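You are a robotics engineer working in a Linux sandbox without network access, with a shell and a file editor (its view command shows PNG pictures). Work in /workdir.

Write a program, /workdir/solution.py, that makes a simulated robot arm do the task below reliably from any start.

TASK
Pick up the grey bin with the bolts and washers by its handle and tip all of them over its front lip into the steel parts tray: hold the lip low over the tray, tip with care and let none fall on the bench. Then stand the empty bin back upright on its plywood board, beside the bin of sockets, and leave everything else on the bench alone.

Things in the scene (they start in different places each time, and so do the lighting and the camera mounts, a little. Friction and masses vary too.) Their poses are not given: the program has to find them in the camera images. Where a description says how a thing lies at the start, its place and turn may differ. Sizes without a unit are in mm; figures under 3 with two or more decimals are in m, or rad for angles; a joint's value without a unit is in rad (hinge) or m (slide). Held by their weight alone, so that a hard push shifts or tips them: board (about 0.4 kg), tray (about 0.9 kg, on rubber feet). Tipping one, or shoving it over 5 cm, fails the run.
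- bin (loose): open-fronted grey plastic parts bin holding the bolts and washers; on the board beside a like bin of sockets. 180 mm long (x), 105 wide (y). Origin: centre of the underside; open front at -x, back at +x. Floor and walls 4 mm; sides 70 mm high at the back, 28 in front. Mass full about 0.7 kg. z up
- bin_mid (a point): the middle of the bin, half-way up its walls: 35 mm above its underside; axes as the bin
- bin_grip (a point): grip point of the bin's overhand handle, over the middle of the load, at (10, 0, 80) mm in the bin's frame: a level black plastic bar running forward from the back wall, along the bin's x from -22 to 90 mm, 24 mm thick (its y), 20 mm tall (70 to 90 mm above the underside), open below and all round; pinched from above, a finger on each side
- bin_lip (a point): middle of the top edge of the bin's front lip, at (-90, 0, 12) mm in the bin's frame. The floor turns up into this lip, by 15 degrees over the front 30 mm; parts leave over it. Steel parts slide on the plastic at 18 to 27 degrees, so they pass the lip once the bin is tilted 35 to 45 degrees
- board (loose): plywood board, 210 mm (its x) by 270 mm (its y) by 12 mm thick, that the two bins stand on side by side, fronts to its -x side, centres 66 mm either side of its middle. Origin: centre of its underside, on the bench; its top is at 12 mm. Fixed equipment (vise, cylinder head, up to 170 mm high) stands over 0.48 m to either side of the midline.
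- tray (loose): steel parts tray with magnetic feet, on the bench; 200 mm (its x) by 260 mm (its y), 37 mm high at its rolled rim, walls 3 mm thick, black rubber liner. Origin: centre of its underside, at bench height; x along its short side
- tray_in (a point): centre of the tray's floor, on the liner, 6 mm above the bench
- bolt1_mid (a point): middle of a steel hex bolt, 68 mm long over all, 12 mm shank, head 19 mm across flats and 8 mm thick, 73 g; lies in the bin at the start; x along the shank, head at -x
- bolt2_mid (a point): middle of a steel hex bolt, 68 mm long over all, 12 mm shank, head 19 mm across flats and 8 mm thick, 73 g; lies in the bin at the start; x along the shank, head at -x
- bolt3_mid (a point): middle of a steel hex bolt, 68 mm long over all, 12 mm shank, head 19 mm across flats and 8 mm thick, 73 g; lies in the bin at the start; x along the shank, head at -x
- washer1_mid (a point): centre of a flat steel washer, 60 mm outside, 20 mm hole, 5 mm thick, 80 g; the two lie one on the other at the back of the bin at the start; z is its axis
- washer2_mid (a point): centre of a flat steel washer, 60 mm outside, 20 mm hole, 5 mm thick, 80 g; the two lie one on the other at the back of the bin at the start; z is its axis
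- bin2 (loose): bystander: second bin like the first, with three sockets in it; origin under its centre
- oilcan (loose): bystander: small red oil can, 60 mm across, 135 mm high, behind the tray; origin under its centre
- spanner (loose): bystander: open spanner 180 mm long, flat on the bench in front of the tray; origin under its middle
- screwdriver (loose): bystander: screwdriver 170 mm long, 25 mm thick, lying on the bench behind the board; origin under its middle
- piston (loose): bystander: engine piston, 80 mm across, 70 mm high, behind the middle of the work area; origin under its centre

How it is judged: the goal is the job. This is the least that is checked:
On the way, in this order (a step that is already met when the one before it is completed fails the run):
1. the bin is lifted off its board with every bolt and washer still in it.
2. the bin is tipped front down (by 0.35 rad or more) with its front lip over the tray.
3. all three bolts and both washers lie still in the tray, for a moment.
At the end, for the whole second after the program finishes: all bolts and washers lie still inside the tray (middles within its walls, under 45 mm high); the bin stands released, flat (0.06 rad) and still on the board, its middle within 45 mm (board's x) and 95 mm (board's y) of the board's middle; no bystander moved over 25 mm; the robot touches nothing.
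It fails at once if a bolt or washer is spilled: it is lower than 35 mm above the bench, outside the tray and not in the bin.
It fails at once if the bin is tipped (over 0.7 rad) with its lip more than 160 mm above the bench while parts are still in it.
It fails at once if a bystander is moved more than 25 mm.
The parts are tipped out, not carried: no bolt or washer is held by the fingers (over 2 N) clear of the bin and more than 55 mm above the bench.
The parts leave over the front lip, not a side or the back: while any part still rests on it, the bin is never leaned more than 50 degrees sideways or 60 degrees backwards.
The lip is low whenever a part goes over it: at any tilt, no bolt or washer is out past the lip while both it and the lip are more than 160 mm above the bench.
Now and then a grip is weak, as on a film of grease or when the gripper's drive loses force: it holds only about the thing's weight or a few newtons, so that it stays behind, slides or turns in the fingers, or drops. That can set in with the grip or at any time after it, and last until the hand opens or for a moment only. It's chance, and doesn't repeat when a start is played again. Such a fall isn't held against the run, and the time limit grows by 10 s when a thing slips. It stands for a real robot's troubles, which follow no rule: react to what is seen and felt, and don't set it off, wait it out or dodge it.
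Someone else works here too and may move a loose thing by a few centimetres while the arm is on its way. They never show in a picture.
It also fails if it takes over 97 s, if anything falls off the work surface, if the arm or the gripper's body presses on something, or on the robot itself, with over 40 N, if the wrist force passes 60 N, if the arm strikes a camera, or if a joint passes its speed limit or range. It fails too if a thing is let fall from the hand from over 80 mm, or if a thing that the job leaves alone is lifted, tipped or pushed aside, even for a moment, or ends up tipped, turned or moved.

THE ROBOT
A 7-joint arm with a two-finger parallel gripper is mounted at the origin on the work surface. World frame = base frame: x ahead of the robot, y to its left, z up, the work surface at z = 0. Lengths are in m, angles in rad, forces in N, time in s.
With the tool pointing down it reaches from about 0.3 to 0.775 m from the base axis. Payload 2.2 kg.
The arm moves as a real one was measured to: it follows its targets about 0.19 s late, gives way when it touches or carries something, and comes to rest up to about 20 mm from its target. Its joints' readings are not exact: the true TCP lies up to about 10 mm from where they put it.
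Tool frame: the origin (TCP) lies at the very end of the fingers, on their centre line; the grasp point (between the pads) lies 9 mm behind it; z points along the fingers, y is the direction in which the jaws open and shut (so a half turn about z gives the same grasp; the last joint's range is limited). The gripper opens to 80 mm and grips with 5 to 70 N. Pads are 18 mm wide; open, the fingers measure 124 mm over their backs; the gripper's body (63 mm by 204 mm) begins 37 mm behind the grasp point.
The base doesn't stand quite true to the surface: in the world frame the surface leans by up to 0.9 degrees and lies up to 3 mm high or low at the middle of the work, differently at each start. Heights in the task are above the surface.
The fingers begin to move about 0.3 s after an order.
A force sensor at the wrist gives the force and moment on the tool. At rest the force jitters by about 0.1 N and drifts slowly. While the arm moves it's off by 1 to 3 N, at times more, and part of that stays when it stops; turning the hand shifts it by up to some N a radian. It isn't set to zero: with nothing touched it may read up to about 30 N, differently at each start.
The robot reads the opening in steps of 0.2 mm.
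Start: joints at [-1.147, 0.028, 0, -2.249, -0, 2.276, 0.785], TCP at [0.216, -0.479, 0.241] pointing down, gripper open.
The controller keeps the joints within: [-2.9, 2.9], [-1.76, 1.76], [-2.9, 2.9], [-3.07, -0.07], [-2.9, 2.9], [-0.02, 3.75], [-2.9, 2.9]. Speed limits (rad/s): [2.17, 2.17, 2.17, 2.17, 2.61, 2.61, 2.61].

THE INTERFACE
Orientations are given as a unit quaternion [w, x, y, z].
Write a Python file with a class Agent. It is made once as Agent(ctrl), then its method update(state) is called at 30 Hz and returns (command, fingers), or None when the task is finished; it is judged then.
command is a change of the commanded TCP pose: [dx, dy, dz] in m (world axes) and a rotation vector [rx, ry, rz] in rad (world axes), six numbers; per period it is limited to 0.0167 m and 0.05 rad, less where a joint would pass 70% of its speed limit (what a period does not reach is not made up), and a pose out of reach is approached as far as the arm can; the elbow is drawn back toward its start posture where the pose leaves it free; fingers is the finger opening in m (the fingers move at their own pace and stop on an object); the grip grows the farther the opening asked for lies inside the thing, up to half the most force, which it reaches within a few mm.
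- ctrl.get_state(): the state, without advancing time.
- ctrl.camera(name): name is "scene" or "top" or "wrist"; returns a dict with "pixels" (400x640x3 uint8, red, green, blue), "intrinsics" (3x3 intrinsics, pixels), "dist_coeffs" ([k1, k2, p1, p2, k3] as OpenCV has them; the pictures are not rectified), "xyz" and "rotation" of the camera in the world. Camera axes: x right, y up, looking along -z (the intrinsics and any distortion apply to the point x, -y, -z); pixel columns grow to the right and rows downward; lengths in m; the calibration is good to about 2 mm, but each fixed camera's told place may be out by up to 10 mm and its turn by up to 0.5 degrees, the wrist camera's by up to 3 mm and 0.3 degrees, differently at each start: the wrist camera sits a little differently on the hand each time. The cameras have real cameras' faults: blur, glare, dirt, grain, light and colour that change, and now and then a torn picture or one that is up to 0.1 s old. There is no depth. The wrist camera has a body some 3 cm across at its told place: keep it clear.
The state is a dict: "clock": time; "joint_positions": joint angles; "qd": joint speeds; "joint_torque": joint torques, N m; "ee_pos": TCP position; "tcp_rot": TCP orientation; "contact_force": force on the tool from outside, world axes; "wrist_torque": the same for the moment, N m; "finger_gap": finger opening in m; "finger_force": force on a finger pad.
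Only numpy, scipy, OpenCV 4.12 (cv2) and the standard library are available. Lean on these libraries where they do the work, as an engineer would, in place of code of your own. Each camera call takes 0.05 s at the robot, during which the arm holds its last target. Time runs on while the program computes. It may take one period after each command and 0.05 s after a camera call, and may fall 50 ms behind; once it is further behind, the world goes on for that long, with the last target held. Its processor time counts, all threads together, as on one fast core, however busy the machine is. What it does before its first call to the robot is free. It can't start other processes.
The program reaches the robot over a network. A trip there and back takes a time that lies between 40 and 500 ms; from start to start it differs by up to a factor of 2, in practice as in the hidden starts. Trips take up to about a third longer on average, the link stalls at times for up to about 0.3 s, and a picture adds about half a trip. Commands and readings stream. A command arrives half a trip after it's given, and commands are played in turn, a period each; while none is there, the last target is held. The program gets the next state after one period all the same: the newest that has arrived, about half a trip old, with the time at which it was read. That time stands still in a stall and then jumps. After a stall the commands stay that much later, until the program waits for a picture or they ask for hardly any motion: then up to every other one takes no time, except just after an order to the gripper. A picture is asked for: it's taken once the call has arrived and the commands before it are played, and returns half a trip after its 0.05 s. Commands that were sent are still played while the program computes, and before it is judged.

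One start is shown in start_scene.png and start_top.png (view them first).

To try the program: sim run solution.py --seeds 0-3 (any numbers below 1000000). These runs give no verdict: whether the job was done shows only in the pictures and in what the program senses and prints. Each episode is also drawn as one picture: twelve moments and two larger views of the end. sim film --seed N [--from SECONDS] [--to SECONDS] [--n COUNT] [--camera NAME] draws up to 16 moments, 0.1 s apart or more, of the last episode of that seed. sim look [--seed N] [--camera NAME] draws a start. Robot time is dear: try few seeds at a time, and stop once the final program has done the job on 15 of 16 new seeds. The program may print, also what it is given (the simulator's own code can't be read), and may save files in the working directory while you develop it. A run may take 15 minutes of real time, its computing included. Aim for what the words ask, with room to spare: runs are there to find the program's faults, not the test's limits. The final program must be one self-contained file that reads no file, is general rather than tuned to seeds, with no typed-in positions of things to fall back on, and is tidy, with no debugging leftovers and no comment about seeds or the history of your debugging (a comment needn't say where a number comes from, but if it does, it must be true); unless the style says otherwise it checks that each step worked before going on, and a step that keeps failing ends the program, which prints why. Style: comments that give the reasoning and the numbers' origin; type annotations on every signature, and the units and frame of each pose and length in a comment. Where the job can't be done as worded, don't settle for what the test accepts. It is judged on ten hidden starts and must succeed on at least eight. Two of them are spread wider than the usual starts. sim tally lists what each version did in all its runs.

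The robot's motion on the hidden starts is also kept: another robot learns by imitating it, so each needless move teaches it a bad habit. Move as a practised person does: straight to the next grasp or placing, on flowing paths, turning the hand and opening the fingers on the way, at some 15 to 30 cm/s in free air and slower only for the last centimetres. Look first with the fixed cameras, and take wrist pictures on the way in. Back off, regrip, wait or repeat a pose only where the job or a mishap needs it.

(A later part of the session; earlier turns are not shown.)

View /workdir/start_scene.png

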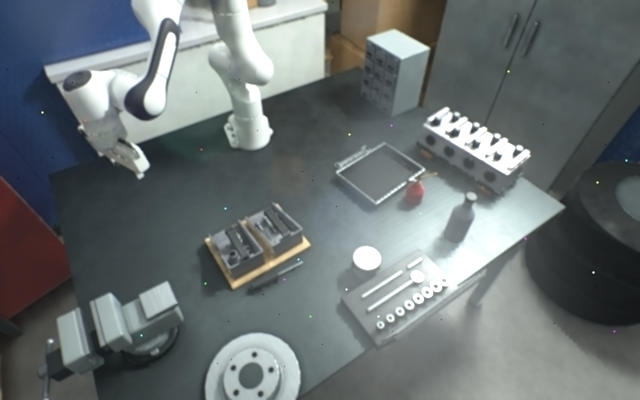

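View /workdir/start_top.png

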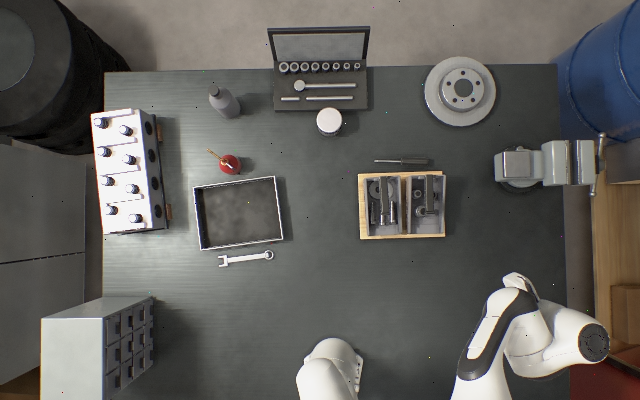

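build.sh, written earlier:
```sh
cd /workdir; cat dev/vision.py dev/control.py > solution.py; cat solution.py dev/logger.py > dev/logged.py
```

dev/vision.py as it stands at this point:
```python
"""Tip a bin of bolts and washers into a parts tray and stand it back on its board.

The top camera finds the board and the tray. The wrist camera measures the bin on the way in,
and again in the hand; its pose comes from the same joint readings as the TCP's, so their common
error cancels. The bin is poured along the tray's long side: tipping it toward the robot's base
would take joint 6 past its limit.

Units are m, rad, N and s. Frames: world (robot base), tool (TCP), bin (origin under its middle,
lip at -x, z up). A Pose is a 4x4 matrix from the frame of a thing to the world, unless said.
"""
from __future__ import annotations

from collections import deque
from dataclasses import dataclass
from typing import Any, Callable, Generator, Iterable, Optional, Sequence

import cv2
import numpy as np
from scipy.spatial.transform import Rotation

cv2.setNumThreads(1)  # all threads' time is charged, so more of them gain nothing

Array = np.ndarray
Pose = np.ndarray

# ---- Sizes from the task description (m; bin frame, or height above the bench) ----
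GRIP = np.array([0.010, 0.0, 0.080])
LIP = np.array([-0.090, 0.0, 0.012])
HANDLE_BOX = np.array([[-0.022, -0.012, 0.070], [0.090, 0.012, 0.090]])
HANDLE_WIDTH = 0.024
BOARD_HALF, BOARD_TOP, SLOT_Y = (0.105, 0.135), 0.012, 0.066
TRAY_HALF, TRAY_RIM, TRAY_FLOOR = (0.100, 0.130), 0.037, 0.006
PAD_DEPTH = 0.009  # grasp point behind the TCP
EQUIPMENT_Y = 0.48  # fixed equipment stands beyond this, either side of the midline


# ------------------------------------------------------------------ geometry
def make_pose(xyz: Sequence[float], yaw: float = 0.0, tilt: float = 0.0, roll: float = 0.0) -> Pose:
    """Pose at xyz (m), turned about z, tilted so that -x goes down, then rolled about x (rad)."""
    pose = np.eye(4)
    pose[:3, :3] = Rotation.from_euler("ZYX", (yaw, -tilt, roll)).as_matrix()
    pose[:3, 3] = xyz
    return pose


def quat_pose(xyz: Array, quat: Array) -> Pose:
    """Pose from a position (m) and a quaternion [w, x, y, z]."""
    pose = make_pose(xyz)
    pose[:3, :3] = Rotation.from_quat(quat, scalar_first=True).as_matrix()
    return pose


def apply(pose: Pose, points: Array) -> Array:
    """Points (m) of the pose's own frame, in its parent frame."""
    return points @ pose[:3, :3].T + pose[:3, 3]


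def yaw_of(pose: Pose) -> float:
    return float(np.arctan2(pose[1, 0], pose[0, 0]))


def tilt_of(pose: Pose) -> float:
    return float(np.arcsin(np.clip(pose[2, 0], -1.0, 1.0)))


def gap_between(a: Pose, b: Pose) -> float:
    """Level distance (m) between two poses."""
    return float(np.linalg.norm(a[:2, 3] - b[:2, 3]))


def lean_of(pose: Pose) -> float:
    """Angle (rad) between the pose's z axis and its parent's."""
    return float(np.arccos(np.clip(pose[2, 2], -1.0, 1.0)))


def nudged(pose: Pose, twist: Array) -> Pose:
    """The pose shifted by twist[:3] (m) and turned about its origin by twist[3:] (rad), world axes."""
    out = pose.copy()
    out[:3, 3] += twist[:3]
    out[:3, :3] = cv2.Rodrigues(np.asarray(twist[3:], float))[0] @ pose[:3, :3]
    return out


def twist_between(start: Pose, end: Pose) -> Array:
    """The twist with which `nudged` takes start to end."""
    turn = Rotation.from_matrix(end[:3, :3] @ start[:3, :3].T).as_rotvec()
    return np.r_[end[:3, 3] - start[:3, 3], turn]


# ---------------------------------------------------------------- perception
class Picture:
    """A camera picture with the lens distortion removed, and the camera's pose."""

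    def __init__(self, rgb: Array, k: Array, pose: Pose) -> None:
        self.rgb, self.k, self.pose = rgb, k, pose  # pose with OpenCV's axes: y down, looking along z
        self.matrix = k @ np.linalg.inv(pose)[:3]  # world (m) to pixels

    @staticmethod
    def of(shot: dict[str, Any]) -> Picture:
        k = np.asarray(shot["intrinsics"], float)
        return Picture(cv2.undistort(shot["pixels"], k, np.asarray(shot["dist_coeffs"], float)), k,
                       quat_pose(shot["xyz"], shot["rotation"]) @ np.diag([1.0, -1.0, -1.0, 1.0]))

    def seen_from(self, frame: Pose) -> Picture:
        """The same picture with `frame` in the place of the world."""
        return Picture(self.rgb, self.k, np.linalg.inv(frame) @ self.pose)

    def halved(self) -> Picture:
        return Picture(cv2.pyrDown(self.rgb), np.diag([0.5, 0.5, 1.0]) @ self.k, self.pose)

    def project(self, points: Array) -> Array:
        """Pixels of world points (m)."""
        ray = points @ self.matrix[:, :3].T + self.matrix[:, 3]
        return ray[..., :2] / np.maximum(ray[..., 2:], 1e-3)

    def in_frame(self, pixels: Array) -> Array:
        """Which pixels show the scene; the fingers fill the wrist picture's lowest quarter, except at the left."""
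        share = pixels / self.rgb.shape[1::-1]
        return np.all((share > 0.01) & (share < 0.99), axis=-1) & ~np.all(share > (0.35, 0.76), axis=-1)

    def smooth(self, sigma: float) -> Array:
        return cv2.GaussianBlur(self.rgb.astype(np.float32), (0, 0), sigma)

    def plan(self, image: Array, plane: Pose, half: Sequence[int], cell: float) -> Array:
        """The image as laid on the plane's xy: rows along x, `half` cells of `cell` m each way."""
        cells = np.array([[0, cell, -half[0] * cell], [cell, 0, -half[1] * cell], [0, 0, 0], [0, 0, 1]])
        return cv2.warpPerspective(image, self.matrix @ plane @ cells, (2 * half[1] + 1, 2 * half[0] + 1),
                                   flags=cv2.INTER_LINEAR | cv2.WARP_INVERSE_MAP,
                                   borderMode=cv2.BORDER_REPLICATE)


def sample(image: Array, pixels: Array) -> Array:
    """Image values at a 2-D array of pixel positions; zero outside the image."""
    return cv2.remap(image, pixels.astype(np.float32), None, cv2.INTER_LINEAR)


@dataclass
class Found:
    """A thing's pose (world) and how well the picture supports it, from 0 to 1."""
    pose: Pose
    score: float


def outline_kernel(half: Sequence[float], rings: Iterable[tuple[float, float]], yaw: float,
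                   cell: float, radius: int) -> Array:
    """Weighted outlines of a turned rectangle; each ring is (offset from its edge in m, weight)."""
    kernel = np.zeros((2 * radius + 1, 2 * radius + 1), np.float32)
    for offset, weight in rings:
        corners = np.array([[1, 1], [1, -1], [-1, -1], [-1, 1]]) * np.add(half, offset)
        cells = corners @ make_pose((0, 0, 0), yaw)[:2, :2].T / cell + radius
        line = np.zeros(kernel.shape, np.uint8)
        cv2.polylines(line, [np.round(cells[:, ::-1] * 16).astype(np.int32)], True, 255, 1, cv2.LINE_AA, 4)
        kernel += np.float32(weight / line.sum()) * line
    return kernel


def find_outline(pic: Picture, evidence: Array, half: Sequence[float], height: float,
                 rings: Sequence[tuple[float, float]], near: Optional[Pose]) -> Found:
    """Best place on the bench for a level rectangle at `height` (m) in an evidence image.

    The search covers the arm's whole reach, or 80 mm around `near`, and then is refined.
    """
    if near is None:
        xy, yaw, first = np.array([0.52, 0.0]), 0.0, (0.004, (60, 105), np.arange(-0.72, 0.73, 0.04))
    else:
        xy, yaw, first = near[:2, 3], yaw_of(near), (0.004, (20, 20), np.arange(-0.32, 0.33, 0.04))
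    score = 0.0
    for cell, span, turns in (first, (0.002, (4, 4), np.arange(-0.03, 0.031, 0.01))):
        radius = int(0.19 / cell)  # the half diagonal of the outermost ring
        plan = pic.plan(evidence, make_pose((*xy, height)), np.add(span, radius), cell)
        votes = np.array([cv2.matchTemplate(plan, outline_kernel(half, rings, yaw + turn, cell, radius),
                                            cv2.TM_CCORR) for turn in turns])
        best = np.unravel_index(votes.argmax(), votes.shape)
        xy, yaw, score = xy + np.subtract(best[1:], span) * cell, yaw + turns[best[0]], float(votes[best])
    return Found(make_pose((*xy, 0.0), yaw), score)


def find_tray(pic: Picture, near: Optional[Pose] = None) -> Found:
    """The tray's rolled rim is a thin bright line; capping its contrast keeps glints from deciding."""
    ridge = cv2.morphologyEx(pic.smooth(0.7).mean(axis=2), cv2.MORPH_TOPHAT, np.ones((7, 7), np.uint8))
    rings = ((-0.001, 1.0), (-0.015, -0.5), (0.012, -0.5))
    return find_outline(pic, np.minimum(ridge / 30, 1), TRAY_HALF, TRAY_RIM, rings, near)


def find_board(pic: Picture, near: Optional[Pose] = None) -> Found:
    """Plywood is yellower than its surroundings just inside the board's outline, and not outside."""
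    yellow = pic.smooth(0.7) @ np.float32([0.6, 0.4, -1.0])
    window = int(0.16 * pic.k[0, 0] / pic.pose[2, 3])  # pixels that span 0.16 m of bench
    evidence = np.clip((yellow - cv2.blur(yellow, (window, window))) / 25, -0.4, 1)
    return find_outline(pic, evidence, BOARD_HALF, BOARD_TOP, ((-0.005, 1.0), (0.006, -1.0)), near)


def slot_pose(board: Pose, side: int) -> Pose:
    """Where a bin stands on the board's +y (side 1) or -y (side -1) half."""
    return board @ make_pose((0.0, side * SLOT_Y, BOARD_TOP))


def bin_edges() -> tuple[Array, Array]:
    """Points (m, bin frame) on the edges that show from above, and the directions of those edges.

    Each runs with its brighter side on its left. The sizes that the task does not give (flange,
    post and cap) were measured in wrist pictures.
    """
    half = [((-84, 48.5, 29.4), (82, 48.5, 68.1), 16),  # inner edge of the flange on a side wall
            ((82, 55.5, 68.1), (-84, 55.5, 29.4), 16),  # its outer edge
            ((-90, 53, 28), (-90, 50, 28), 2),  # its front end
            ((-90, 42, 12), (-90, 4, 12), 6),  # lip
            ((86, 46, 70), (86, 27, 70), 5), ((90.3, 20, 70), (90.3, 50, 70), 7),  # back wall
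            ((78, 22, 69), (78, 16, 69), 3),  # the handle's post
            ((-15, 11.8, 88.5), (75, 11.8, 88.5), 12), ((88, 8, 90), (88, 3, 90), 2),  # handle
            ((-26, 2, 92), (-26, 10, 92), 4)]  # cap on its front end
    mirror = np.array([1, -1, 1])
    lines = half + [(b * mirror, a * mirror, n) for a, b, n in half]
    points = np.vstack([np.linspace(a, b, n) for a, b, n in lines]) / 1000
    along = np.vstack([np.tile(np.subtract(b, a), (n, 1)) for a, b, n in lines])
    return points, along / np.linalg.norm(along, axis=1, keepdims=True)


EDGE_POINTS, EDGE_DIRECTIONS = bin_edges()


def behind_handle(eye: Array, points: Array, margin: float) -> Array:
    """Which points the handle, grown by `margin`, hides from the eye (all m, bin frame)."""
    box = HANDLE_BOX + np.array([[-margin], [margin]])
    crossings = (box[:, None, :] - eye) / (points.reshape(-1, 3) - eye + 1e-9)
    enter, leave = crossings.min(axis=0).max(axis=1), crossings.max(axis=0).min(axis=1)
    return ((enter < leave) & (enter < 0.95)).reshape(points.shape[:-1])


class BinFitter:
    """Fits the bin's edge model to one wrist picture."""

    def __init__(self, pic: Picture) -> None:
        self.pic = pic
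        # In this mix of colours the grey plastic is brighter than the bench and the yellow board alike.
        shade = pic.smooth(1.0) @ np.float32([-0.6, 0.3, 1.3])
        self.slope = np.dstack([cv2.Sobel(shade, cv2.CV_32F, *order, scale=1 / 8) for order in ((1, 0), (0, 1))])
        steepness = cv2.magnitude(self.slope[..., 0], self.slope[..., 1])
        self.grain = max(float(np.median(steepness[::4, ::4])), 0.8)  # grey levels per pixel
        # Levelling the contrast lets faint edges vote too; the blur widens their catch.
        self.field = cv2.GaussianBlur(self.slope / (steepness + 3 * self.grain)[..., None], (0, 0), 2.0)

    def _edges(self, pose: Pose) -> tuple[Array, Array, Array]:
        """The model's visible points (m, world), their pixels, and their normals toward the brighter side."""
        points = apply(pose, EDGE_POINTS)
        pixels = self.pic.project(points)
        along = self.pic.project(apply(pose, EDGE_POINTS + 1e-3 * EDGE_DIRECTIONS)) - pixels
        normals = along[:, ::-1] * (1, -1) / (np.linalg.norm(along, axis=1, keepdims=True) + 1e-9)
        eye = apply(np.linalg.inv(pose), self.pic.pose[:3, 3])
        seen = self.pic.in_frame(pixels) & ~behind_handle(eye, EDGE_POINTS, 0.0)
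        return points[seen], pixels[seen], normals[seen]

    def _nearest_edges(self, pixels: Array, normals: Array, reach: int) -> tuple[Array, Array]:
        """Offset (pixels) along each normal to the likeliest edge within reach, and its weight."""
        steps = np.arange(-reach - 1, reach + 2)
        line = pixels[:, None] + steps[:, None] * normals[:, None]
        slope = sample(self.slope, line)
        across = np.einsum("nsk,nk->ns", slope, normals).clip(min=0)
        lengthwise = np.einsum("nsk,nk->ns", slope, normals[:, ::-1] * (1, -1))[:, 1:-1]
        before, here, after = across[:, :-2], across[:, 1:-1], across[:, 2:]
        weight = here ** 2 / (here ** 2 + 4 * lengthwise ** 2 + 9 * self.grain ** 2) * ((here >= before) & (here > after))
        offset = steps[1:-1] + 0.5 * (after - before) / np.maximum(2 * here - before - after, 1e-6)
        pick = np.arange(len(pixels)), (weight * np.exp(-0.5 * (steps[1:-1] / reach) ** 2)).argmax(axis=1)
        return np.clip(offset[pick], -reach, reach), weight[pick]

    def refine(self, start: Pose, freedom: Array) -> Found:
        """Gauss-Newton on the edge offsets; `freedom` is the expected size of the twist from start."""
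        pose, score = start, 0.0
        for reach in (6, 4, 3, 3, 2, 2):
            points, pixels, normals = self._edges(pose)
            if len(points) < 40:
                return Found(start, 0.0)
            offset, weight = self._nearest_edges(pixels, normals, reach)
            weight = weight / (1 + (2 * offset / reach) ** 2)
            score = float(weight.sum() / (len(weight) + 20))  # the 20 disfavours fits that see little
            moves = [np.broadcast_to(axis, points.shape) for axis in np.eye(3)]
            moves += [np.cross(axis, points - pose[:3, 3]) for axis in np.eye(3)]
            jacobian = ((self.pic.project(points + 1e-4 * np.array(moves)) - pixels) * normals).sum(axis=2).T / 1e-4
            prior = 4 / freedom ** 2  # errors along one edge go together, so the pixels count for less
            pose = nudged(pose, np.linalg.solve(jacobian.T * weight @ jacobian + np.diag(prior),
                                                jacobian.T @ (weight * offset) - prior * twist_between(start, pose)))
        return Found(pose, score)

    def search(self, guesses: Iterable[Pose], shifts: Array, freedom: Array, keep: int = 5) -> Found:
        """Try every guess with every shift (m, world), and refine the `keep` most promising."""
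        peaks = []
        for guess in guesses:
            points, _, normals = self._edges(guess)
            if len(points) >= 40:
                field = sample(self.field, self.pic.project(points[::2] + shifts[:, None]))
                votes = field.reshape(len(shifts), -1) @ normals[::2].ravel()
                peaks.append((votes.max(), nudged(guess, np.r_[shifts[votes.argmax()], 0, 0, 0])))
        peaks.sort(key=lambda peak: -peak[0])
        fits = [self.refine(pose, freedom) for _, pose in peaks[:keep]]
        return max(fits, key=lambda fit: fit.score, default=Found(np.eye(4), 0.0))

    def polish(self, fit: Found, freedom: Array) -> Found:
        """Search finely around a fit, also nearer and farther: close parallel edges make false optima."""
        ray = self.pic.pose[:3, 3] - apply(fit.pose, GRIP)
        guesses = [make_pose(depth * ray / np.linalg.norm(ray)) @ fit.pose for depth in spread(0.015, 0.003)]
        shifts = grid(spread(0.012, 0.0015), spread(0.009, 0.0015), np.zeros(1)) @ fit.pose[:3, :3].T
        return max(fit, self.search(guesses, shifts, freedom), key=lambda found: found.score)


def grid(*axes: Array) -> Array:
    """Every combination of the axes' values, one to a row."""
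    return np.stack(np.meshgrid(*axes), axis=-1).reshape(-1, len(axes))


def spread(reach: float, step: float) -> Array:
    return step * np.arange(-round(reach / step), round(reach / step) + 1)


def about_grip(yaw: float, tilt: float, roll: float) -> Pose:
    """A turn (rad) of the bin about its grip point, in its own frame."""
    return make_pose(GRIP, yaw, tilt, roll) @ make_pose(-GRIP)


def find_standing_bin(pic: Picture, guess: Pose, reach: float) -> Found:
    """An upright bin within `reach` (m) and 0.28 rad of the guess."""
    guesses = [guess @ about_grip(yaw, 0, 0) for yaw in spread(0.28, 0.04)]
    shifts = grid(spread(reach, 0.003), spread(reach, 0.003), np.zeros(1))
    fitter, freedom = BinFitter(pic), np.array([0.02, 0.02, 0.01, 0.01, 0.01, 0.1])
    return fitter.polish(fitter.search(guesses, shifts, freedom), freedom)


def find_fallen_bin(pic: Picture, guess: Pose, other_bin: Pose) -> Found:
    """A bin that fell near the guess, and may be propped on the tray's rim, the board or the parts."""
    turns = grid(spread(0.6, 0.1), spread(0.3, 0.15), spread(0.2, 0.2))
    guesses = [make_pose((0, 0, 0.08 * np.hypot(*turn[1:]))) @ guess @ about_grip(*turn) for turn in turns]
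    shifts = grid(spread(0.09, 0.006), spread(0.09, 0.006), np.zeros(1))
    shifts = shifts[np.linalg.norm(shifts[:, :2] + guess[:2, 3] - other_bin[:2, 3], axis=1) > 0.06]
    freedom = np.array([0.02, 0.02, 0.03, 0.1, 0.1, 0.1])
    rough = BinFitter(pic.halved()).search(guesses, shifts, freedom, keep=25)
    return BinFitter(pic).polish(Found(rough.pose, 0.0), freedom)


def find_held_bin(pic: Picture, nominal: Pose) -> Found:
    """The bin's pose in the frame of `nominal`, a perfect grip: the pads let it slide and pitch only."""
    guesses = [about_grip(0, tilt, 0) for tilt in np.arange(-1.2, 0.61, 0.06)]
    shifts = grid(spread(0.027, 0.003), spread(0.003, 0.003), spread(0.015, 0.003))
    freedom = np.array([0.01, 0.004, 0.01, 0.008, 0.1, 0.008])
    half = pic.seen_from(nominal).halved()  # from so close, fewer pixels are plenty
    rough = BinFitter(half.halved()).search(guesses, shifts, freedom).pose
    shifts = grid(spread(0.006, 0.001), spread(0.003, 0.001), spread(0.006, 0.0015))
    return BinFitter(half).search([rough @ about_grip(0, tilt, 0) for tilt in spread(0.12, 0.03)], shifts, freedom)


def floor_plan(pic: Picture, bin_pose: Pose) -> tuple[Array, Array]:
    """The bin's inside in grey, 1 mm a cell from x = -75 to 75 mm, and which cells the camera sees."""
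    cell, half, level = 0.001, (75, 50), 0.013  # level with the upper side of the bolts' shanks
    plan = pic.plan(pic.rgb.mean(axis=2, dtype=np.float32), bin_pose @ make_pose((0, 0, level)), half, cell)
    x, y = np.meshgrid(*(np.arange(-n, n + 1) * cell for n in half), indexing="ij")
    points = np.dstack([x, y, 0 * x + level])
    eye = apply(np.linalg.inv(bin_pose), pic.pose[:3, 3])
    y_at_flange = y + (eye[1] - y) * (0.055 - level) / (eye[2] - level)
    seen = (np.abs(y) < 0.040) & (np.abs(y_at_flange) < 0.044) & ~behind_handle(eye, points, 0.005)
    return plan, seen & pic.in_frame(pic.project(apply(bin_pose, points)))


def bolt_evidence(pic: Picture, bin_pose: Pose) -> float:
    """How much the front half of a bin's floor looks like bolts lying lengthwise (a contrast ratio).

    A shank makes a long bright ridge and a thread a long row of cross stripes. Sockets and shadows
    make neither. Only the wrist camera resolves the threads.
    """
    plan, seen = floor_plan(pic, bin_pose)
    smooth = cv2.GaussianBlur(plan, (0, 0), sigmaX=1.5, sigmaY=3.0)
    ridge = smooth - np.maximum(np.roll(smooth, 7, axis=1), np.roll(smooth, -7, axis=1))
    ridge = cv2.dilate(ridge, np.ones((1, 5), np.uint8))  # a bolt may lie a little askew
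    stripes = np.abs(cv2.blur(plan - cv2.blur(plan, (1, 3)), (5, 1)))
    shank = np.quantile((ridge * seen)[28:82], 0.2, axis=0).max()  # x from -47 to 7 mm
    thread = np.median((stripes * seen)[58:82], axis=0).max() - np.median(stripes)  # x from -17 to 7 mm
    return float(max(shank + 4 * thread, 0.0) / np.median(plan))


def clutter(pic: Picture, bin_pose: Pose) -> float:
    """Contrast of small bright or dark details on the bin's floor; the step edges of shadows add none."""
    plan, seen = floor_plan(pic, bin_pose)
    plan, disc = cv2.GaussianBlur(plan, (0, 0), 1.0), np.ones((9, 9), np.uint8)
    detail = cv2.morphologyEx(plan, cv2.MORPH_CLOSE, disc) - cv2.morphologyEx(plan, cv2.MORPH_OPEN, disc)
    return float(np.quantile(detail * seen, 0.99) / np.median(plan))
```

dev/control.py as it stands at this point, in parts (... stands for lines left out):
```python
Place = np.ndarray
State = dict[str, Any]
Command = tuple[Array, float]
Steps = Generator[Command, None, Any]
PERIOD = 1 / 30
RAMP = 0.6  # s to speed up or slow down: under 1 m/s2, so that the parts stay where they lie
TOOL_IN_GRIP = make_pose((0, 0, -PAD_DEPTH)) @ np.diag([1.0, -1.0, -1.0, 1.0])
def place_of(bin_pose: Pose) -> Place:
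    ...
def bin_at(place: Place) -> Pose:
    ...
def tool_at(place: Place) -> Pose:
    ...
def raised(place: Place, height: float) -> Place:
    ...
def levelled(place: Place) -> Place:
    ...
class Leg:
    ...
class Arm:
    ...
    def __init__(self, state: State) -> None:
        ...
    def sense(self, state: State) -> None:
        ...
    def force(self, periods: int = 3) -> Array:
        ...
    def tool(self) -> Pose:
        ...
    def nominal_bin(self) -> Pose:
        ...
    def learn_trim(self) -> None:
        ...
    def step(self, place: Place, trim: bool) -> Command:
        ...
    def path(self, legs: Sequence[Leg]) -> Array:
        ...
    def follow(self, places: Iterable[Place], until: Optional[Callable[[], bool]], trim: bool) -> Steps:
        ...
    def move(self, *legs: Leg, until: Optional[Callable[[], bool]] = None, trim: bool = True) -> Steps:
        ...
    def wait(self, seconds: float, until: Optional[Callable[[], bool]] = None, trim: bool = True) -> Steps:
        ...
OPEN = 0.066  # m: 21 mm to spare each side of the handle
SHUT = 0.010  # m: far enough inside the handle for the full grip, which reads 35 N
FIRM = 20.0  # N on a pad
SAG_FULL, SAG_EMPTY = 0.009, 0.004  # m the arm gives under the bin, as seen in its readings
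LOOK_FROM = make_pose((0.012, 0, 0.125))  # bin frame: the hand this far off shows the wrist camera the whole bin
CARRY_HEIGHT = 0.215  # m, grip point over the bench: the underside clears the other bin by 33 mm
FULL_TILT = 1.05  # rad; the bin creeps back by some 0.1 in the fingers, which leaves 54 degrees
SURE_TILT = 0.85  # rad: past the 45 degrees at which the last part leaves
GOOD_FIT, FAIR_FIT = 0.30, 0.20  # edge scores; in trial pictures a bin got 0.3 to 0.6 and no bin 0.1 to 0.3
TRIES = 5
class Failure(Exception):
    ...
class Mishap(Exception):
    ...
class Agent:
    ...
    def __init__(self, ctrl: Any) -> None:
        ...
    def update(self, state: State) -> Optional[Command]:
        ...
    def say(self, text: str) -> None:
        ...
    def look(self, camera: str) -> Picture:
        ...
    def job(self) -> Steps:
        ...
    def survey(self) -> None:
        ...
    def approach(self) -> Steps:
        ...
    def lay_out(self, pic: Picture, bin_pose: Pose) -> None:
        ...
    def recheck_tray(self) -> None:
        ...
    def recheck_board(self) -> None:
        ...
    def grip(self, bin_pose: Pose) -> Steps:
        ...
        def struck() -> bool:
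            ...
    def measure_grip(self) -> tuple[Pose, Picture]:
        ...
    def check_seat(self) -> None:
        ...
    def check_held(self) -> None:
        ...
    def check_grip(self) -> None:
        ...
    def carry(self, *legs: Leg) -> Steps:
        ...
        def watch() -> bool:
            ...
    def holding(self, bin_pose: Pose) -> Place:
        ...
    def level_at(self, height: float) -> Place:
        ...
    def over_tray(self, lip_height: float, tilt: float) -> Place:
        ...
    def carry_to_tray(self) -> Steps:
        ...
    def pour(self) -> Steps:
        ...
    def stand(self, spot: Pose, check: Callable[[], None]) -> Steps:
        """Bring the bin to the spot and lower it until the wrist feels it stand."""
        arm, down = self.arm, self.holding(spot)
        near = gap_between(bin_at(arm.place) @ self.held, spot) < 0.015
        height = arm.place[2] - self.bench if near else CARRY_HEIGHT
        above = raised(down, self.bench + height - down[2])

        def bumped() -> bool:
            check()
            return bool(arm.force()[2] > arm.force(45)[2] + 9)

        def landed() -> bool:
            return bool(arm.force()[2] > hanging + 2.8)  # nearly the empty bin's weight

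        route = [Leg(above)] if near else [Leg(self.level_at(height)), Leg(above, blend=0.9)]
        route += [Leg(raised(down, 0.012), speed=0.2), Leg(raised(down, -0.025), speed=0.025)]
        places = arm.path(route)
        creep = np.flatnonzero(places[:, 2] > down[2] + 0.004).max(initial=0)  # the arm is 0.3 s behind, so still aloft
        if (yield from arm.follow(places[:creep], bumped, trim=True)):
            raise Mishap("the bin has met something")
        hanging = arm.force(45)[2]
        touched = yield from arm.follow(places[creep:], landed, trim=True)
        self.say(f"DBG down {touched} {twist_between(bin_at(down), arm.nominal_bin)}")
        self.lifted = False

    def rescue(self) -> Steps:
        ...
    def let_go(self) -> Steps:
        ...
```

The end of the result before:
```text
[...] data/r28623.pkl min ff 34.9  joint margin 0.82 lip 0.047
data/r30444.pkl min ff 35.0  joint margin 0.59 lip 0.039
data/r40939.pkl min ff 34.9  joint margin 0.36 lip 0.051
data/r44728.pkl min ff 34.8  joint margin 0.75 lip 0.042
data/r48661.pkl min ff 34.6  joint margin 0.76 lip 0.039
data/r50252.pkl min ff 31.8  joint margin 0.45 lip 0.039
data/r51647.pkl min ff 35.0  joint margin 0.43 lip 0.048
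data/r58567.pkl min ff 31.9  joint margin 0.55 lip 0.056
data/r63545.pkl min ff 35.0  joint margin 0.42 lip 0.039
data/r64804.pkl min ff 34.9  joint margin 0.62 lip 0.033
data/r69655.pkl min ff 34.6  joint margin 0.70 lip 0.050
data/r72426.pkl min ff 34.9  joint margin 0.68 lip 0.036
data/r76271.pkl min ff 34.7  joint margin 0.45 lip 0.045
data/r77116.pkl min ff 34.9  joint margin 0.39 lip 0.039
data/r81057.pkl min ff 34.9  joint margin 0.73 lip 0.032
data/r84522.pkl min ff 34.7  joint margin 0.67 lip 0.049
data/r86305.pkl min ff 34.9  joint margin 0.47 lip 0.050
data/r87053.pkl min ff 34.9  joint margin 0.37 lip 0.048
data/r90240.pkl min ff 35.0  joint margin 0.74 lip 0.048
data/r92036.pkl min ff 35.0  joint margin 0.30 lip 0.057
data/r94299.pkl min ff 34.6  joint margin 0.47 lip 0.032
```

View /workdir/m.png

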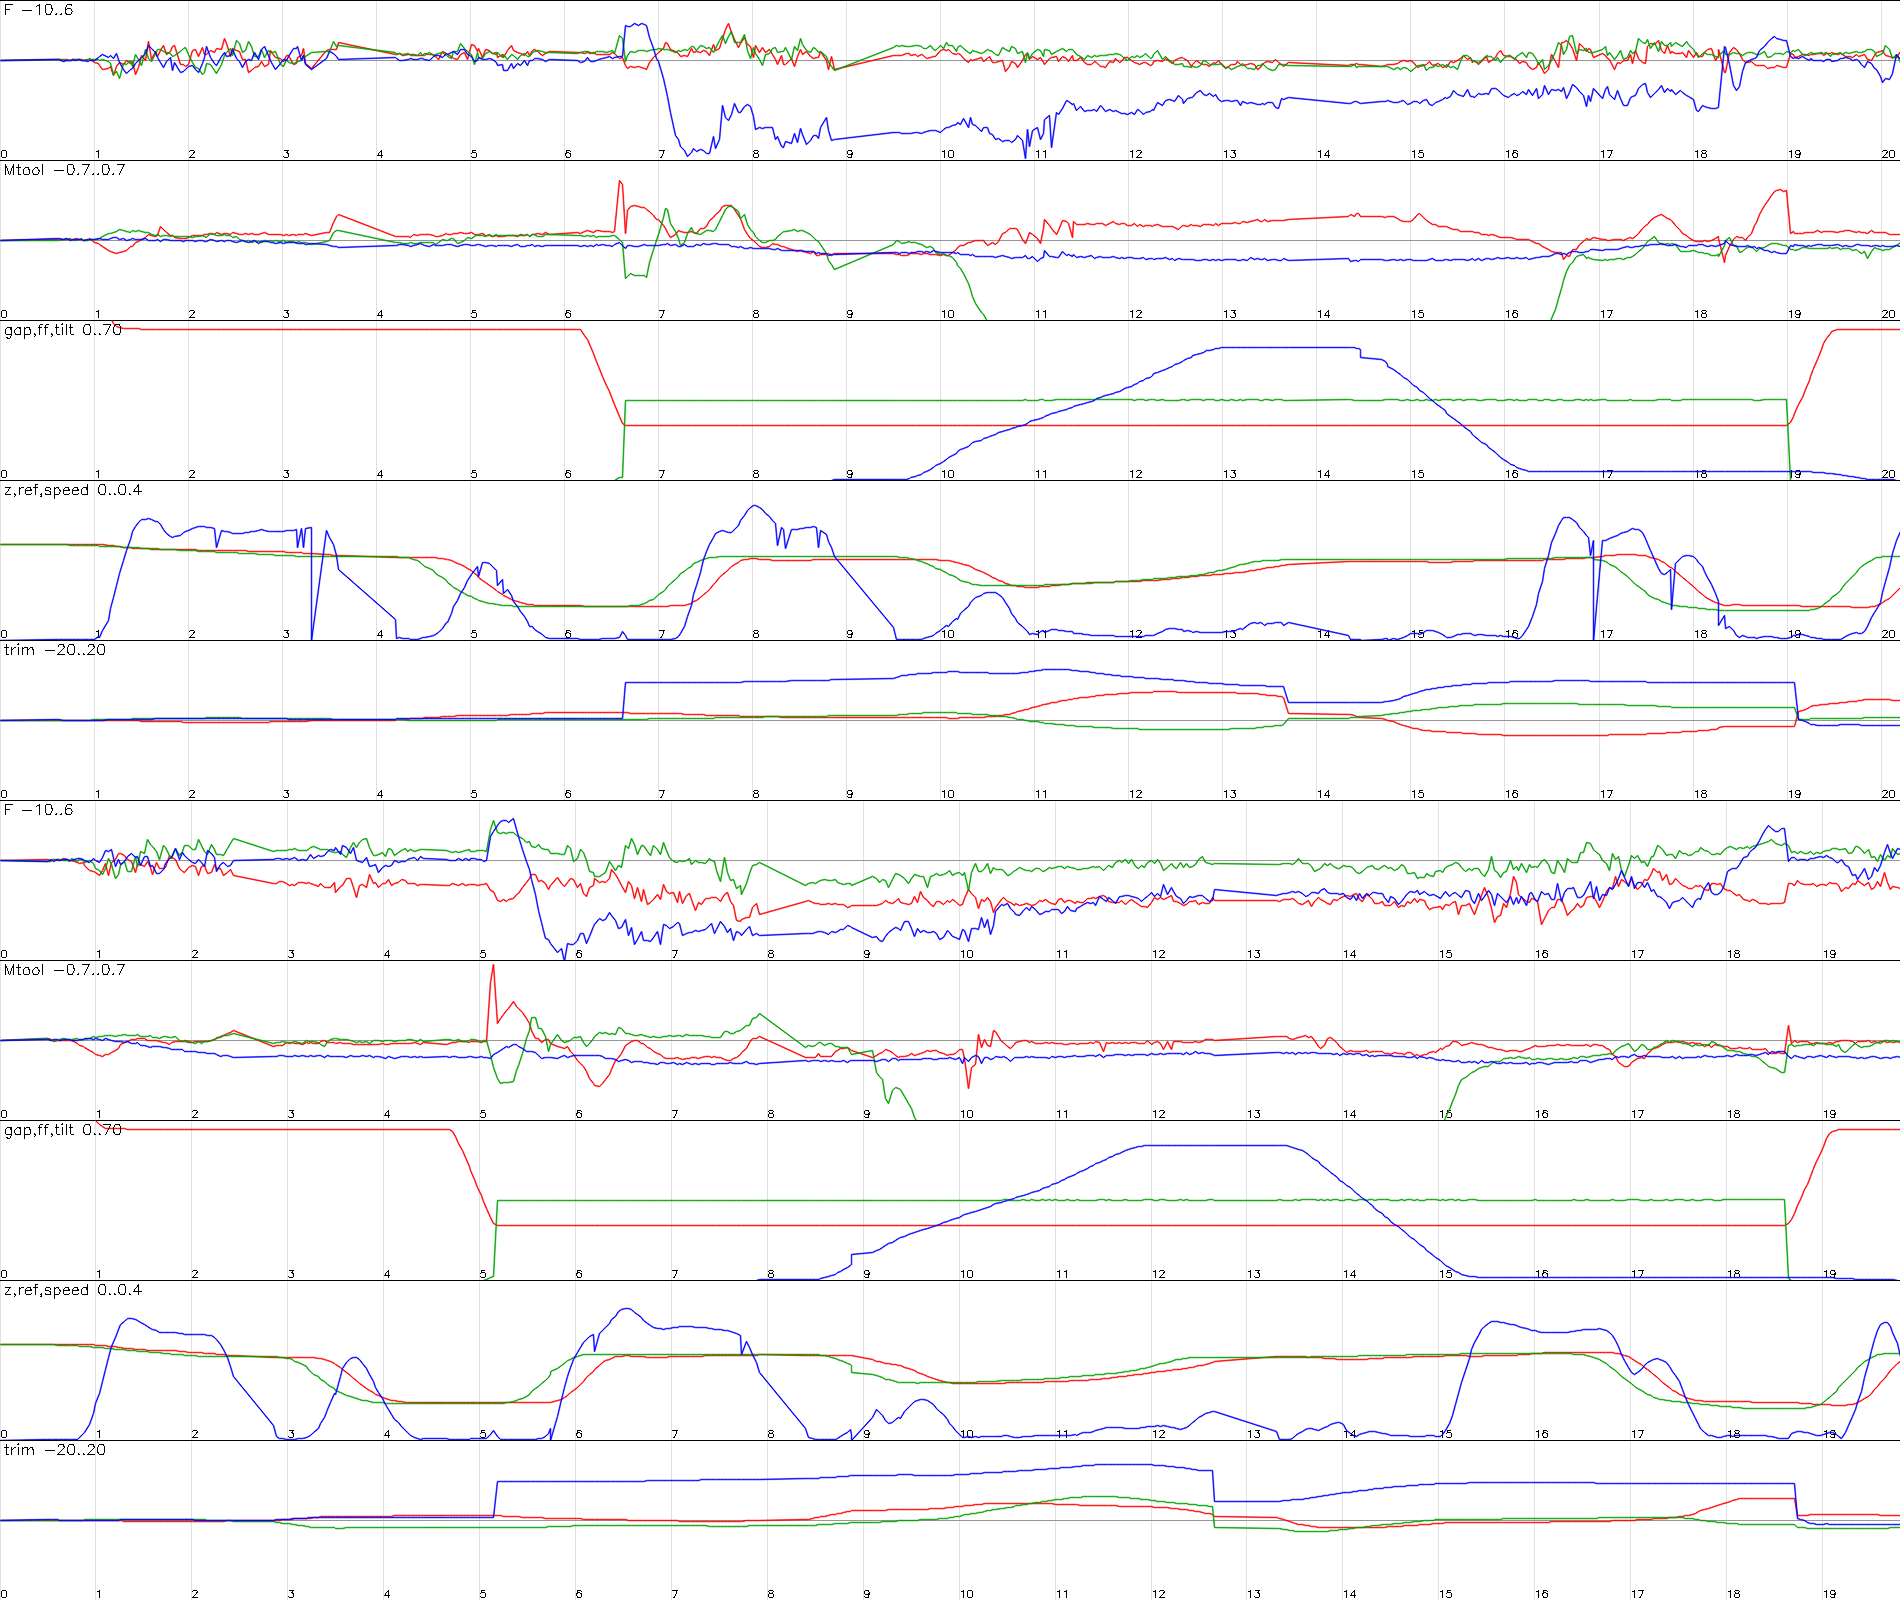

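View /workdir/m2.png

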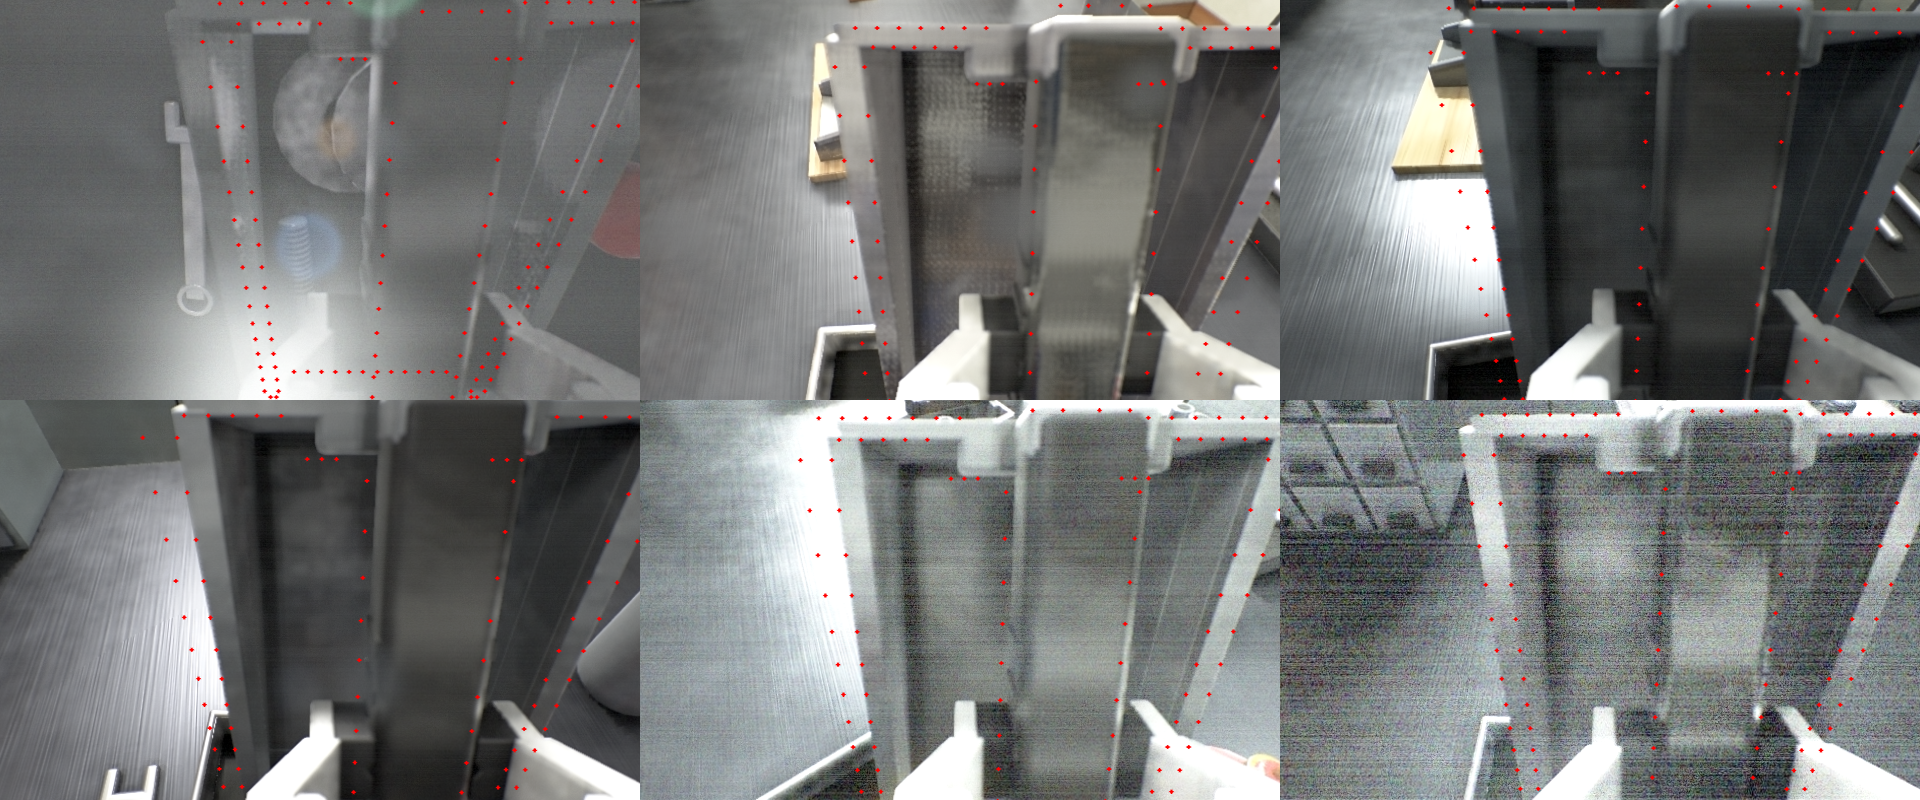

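```bash
cd /workdir; python3 - <<'E'
s=open('dev/vision.py').read()
s=s.replace('''def bin_edges() -> tuple[Array, Array]:
    """Points (m, bin frame) on the edges that show from above, and the directions of those edges.

    Each runs with its brighter side on its left. The sizes that the task does not give (flange,
    post and cap) were measured in wrist pictures.
''','''def bin_edges() -> tuple[Array, Array, Array]:
    """Points (m, bin frame) on the edges that show from above, their directions, and which are outer.

    Seen from above, each edge runs with its brighter side on its left; an outer one may be the other
    way round, against glare. The sizes that the task does not give (flange, post and cap) were
    measured in wrist pictures.
''')
s=s.replace("    return points, along / np.linalg.norm(along, axis=1, keepdims=True)\n","    outer = np.abs(points[:, 1]) > 0.055\n    return points, along / np.linalg.norm(along, axis=1, keepdims=True), outer\n")
s=s.replace("EDGE_POINTS, EDGE_DIRECTIONS = bin","EDGE_POINTS, EDGE_DIRECTIONS, EDGE_IS_OUTER = bin")
s=s.replace('''        return points[seen], pixels[seen], normals[seen]
''','''        outer, pixels, normals = EDGE_IS_OUTER[seen], pixels[seen], normals[seen]
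        return points[seen], pixels, normals, outer
'''.replace('''        outer, pixels, normals = EDGE_IS_OUTER[seen], pixels[seen], normals[seen]
        return points[seen], pixels, normals, outer''','''        return points[seen], pixels[seen], normals[seen], np.where(EDGE_IS_OUTER[seen], -REV, 0.0)'''))
s=s.replace("def _edges(self, pose: Pose) -> tuple[Array, Array, Array]:","def _edges(self, pose: Pose) -> tuple[Array, Array, Array, Array]:")
s=s.replace('''"""The model's visible points (m, world), their pixels, and their normals toward the brighter side."""''','''"""Visible points (m, world), their pixels, normals to the brighter side, and factors for a reversed slope."""''')
s=s.replace("normals: Array, reach: int)","normals: Array, reverse: Array, reach: int)")
s=s.replace('''np.einsum("nsk,nk->ns", slope, normals).clip(min=0)
''','''np.einsum("nsk,nk->ns", slope, normals)
        across = np.maximum(across, across * reverse[:, None])
''')
s=s.replace("points, pixels, normals = self._edges(pose)","points, pixels, normals, reverse = self._edges(pose)").replace("_nearest_edges(pixels, normals, reach)","_nearest_edges(pixels, normals, reverse, reach)")
a=s.index("            points, _, normals = self._edges(guess)");b=s.index("                peaks.append")
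s=s[:a]+'''            points, _, normals, reverse = (part[::2] for part in self._edges(guess))
            if len(points) >= 20:
                field = sample(self.field, self.pic.project(points + shifts[:, None]))
                votes = field[..., 0] * normals[:, 0] + field[..., 1] * normals[:, 1]
                votes = np.where(reverse < 0, np.maximum(votes, votes * reverse), votes).sum(axis=1)
'''+s[b:]
s=s.replace("EDGE_POINTS, EDGE_DIRECTIONS, EDGE_IS_OUTER = bin","REV=0.7\nEDGE_POINTS, EDGE_DIRECTIONS, EDGE_IS_OUTER = bin")
open('dev/vision.py','w').write(s)
c=open('dev/control.py').read()
c=c.replace("places[:creep], bumped, trim=True","places[:creep], bumped, trim=False").replace("Leg(raised(down, 0.012), speed=0.2)","Leg(raised(down, 0.016), speed=0.2)").replace("down[2] + 0.004","down[2] + 0.008")
open('dev/control.py','w').write(c)
E
sh dev/build.sh; OMP_NUM_THREADS=1 python3 dev/t6.py | sed 's/\. /  /g; s/   */ /g'
```

```text
07724 | 0.47 [ 2 2 -0.] | 0.57 [-1 -1 -1.] | 0.32 [ 0 3 -0.] || 0.38 [-1 -5 -6 20.] 0.40 [ -1 -0 0 -13.] 0.40 [ -1 -0 0 -17.] 0.15 0.06
20177 | 0.43 [ 2 -0 -1.] | 0.45 [ 3 -4 0.] | 0.21 [1 2 1.] || 0.17 [ 12 -3 -14 -409.] 0.16 [ 12 -3 -13 -404.] 0.29 [ 0 2 1 13.] 0.12 0.06
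27077 | 0.51 [ 1 0 -1.] | 0.49 [-1 -1 -0.] | 0.38 [0 2 0.] || 0.41 [-0 1 -4 26.] 0.42 [ -0 1 -5 -14.] 0.15 0.07
28623 | 0.32 [-0 -0 2.] | 0.44 [-5 2 3.] | 0.28 [-1 -0 2.] || 0.34 [ -0 -1 4 -18.] 0.31 [ -1 -0 3 -73.] 0.40 [ -1 -0 2 -54.] 0.14 0.06
30444 | 0.50 [ 0 1 -0.] | 0.56 [-4 -7 -0.] | 0.36 [-2 2 0.] || 0.47 [-2 1 0 37.] 0.40 [ -2 -0 -0 -62.] 0.15 0.06
40939 | 0.52 [-2 1 4.] | 0.46 [-11 1 4.] | 0.55 [-4 2 5.] || 0.44 [-4 3 5 14.] 0.41 [ -3 2 5 -124.] 0.56 [ -4 2 5 -116.] 0.12 0.06
44728 | 0.34 [1 5 4.] | 0.41 [-4 5 5.] | 0.26 [-0 7 5.] || 0.38 [-2 0 6 5.] 0.40 [-2 0 5 14.] 0.15 0.06
48661 | 0.54 [-0 0 -1.] | 0.54 [-1 -2 -1.] | 0.29 [-1 1 1.] || 0.36 [-1 -1 1 18.] 0.33 [-1 -0 -1 11.] 0.12 0.06
50252 | 0.40 [-1 1 0.] | 0.47 [-5 2 1.] | 0.27 [-3 1 2.] || 0.53 [-3 -1 1 37.] 0.38 [-3 -1 2 12.] 0.16 0.06
51647 | 0.44 [1 5 9.] | 0.49 [ 0 -3 10.] | 0.21 [ 1 1 -5.] || 0.22 [ 2 -5 -2 -108.] 0.38 [ -1 -1 11 -115.] 0.14 0.06
58567 | 0.43 [ 2 2 -2.] | 0.40 [ 3 -2 -1.] | 0.24 [-0 3 -1.] || 0.42 [-1 3 -1 45.] 0.49 [-1 3 -1 -8.] 0.14 0.06
63545 | 0.47 [-0 2 0.] | 0.54 [-2 -1 0.] | 0.35 [-3 3 -1.] || 0.35 [-4 1 1 33.] 0.42 [-4 1 1 -3.] 0.11 0.06
64804 | 0.44 [ 0 1 -1.] | 0.57 [-3 -3 -0.] | 0.37 [-1 3 1.] || 0.43 [ 0 2 1 16.] 0.33 [ 0 2 1 -9.] 0.14 0.06
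69655 | 0.51 [-0 0 -2.] | 0.60 [-3 -2 -1.] | 0.39 [-1 3 -4.] || 0.49 [-1 -0 -1 7.] 0.43 [ -1 1 -1 -29.] 0.13 0.06
72426 | 0.53 [ 0 0 -0.] | 0.61 [-1 -4 -0.] | 0.41 [-1 2 0.] || 0.44 [ -1 -0 2 -44.] 0.38 [-2 -0 0 8.] 0.11 0.06
76271 | 0.60 [ 1 -0 -3.] | 0.59 [-1 0 -3.] | 0.43 [ 0 1 -2.] || 0.34 [ 2 2 -6 -56.] 0.40 [ -0 2 -4 -35.] 0.15 0.06
77116 | 0.46 [-1 1 0.] | 0.38 [-8 1 1.] | 0.23 [22 -5 -1.] || 0.44 [-5 -1 1 40.] 0.28 [-5 -2 2 -6.] 0.27 [-5 -2 2 -0.] 0.12 0.06
81057 | 0.44 [ 3 0 -1.] | 0.53 [ 1 -6 -0.] | 0.38 [3 2 0.] || 0.46 [ 1 1 -0 22.] 0.39 [ 1 1 -0 21.] 0.13 0.06
84522 | 0.45 [ 1 -0 -1.] | 0.53 [-2 4 -2.] | 0.48 [ 0 1 -1.] || 0.45 [ 0 0 -1 0.] 0.50 [ 0 1 -2 -13.] 0.13 0.06
86305 | 0.46 [-2 0 4.] | 0.40 [-10 2 4.] | 0.24 [-3 -6 -2.] || 0.47 [-3 1 4 44.] 0.42 [ -4 0 4 -57.] 0.42 [ -3 0 5 -82.] 0.13 0.06
87053 | 0.41 [ 1 2 -2.] | 0.52 [ 1 -4 -2.] | 0.32 [ 0 3 -1.] || 0.45 [-1 1 -1 27.] 0.41 [ -1 0 -1 -47.] 0.14 0.06
90240 | 0.45 [ 1 -1 3.] | 0.50 [-6 1 4.] | 0.37 [-1 1 4.] || 0.29 [ -0 0 5 -11.] 0.33 [ -0 -0 4 -76.] 0.40 [ -1 0 3 -74.] 0.13 0.06
92036 | 0.41 [ 1 2 11.] | 0.50 [ 3 1 11.] | 0.12 [ 3 6 -1.] || 0.24 [ 1 -3 3 -51.] 0.40 [ 0 0 13 -223.] 0.12 0.06
94299 | 0.32 [-0 1 -1.] | 0.37 [-1 3 -0.] | 0.28 [-1 2 0.] || 0.37 [-2 -0 0 21.] 0.30 [-2 0 -1 -6.] 0.12 0.06
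```

```bash
cd /workdir; python3 - <<'E'
s=open('dev/vision.py').read()
s=s.replace('''    return BinFitter(half).search([rough @ about_grip(0, tilt, 0) for tilt in spread(0.12, 0.03)], shifts, freedom)''','''    fitter = BinFitter(half)
    fits = [fitter.search([start @ about_grip(0, tilt, 0) for tilt in spread(0.12, 0.03)], shifts, freedom)
            for start in (np.eye(4), rough)]
    return max(fits, key=lambda fit: fit.score)''')
s=s.replace("REV=0.7\n","").replace("-REV","-0.7")
open('dev/vision.py','w').write(s)
E
sh dev/build.sh; OMP_NUM_THREADS=1 python3 dev/t6.py 07724 76271 51647 92036 72426 | sed 's/\. /  /g; s/   */ /g'
cat > dev/inject.py <<'E'

_Logged = Agent
class Agent(_Logged):
    on = None; over = False
    def update(s, st):
        if s.on is not None and SPOOF and st['finger_gap'] > .02 and s.arm.fingers == SHUT and (not s.over or st['clock'] < s.off + .6):
            st = dict(st, finger_force=35.0) if st['finger_gap'] < .026 else st
        out = super().update(st)
        if out is None: return None
        a = s.arm
        if s.on is None and a.fingers == SHUT and WHEN(s, a): s.on = st['clock']; print('INJECT', s.on)
        if s.on is not None and not s.over:
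            if a.fingers != SHUT or st['clock'] > s.on + LASTS: s.over = True; s.off = st['clock']
            else: return out[0], GAP
        return out
E
mk(){ (cat dev/logged.py; echo "SPOOF,LASTS,GAP=$2"; echo "WHEN=lambda s,a: $3"; cat dev/inject.py) > dev/inj_$1.py; }
mk turn "True,99,0.0236" "a.place[4]>0.15"
mk droppour "False,0.45,0.04" "a.place[4]>0.25"
sim run dev/inj_turn.py --seeds 40 | cut -c1-170; sim run dev/inj_droppour.py --seeds 41 | cut -c1-170; declare -f mk > dev/mk.sh
```

```text
07724 | 0.47 [ 2 2 -0.] | 0.57 [-1 -1 -1.] | 0.32 [ 0 3 -0.] || 0.47 [-1 1 -0 20.] 0.40 [ -1 -0 0 -13.] 0.40 [ -1 -0 0 -17.] 0.13 0.08
76271 | 0.60 [ 1 -0 -3.] | 0.59 [-1 0 -3.] | 0.43 [ 0 1 -2.] || 0.36 [ 0 1 -2 1.] 0.40 [ -0 2 -4 -35.] 0.14 0.08
51647 | 0.44 [1 5 9.] | 0.49 [ 0 -3 10.] | 0.21 [ 1 1 -5.] || 0.23 [-0 -4 -6 72.] 0.38 [ -1 -1 11 -115.] 0.13 0.08
92036 | 0.41 [ 1 2 11.] | 0.50 [ 3 1 11.] | 0.12 [ 3 6 -1.] || 0.24 [ 1 -3 2 -41.] 0.40 [ 0 0 13 -223.] 0.13 0.08
72426 | 0.53 [ 0 0 -0.] | 0.61 [-1 -4 -0.] | 0.41 [-1 2 0.] || 0.44 [ -1 -0 2 -44.] 0.38 [-2 -0 0 8.] 0.13 0.08
seed 40: ran (24.95 s, 0.67 s of it while the program computed)
  peaks (forces smoothed over 0.04 s; joint_speed as a share of its limit): {'wrist_N': 8.79, 'joint_speed': 0.68}
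  printed:
    id 78016
      0.0 s  DBG board [0.508 0.314] 0.86 tray [ 0.456 -0.23 ] 0.93 [0.342 0.007]
      4.5 s  DBG bin 0.49 bolts 1.53 [0.017 0.009 0.    0.003 0.016 0.015]
      4.5 s  DBG displaced False [-0.004 -0.004] tray [0.012 0.011] scene [0.012 0.018]
      7.0 s  DBG at grip [-0.003 -0.004  0.001 -0.017  0.007 -0.01 ] fit 0.27 miss [-0.     0.003 -0.001]
     10.5 s  DBG tray top 0.38 [ 0.    -0.002  0.     0.     0.    -0.   ]
     10.5 s  DBG held 0.53 [-0.001  0.002 -0.001  0.004  0.019 -0.001]
    INJECT 11.7667
     15.4 s  DBG held 0.39 [-0.001  0.002 -0.001 -0.001 -0.094 -0.002]
     15.4 s  DBG tilt 0.94 bolts 0.02
     15.4 s  DBG board 1.20 [ 0.    -0.002  0.     0.     0.    -0.   ]
     21.3 s  DBG down True [-0.001 -0.003  0.001 -0.011  0.005  0.018]
     23.1 s  DBG refind 0.58
     23.1 s  DBG end clutter 0.04 [ 0.004 -0.001 -0.001 -0.005 -0.005  0.008]
     23.1 s  Done: the empty bin stands on its board.
seed 40 drawn, picture: /workdir/pics/film_53_40.png
1 run
seed 41: ran (2.97 s, 0.52 s of it while the program computed)
  peaks (forces smoothed over 0.04 s; joint_speed as a share of its limit): {'wrist_N': 0.06, 'joint_speed': 0.0}
  printed:
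    id 66282
      0.0 s  Giving up: the top camera does not show the board and the tray.
1 run
```

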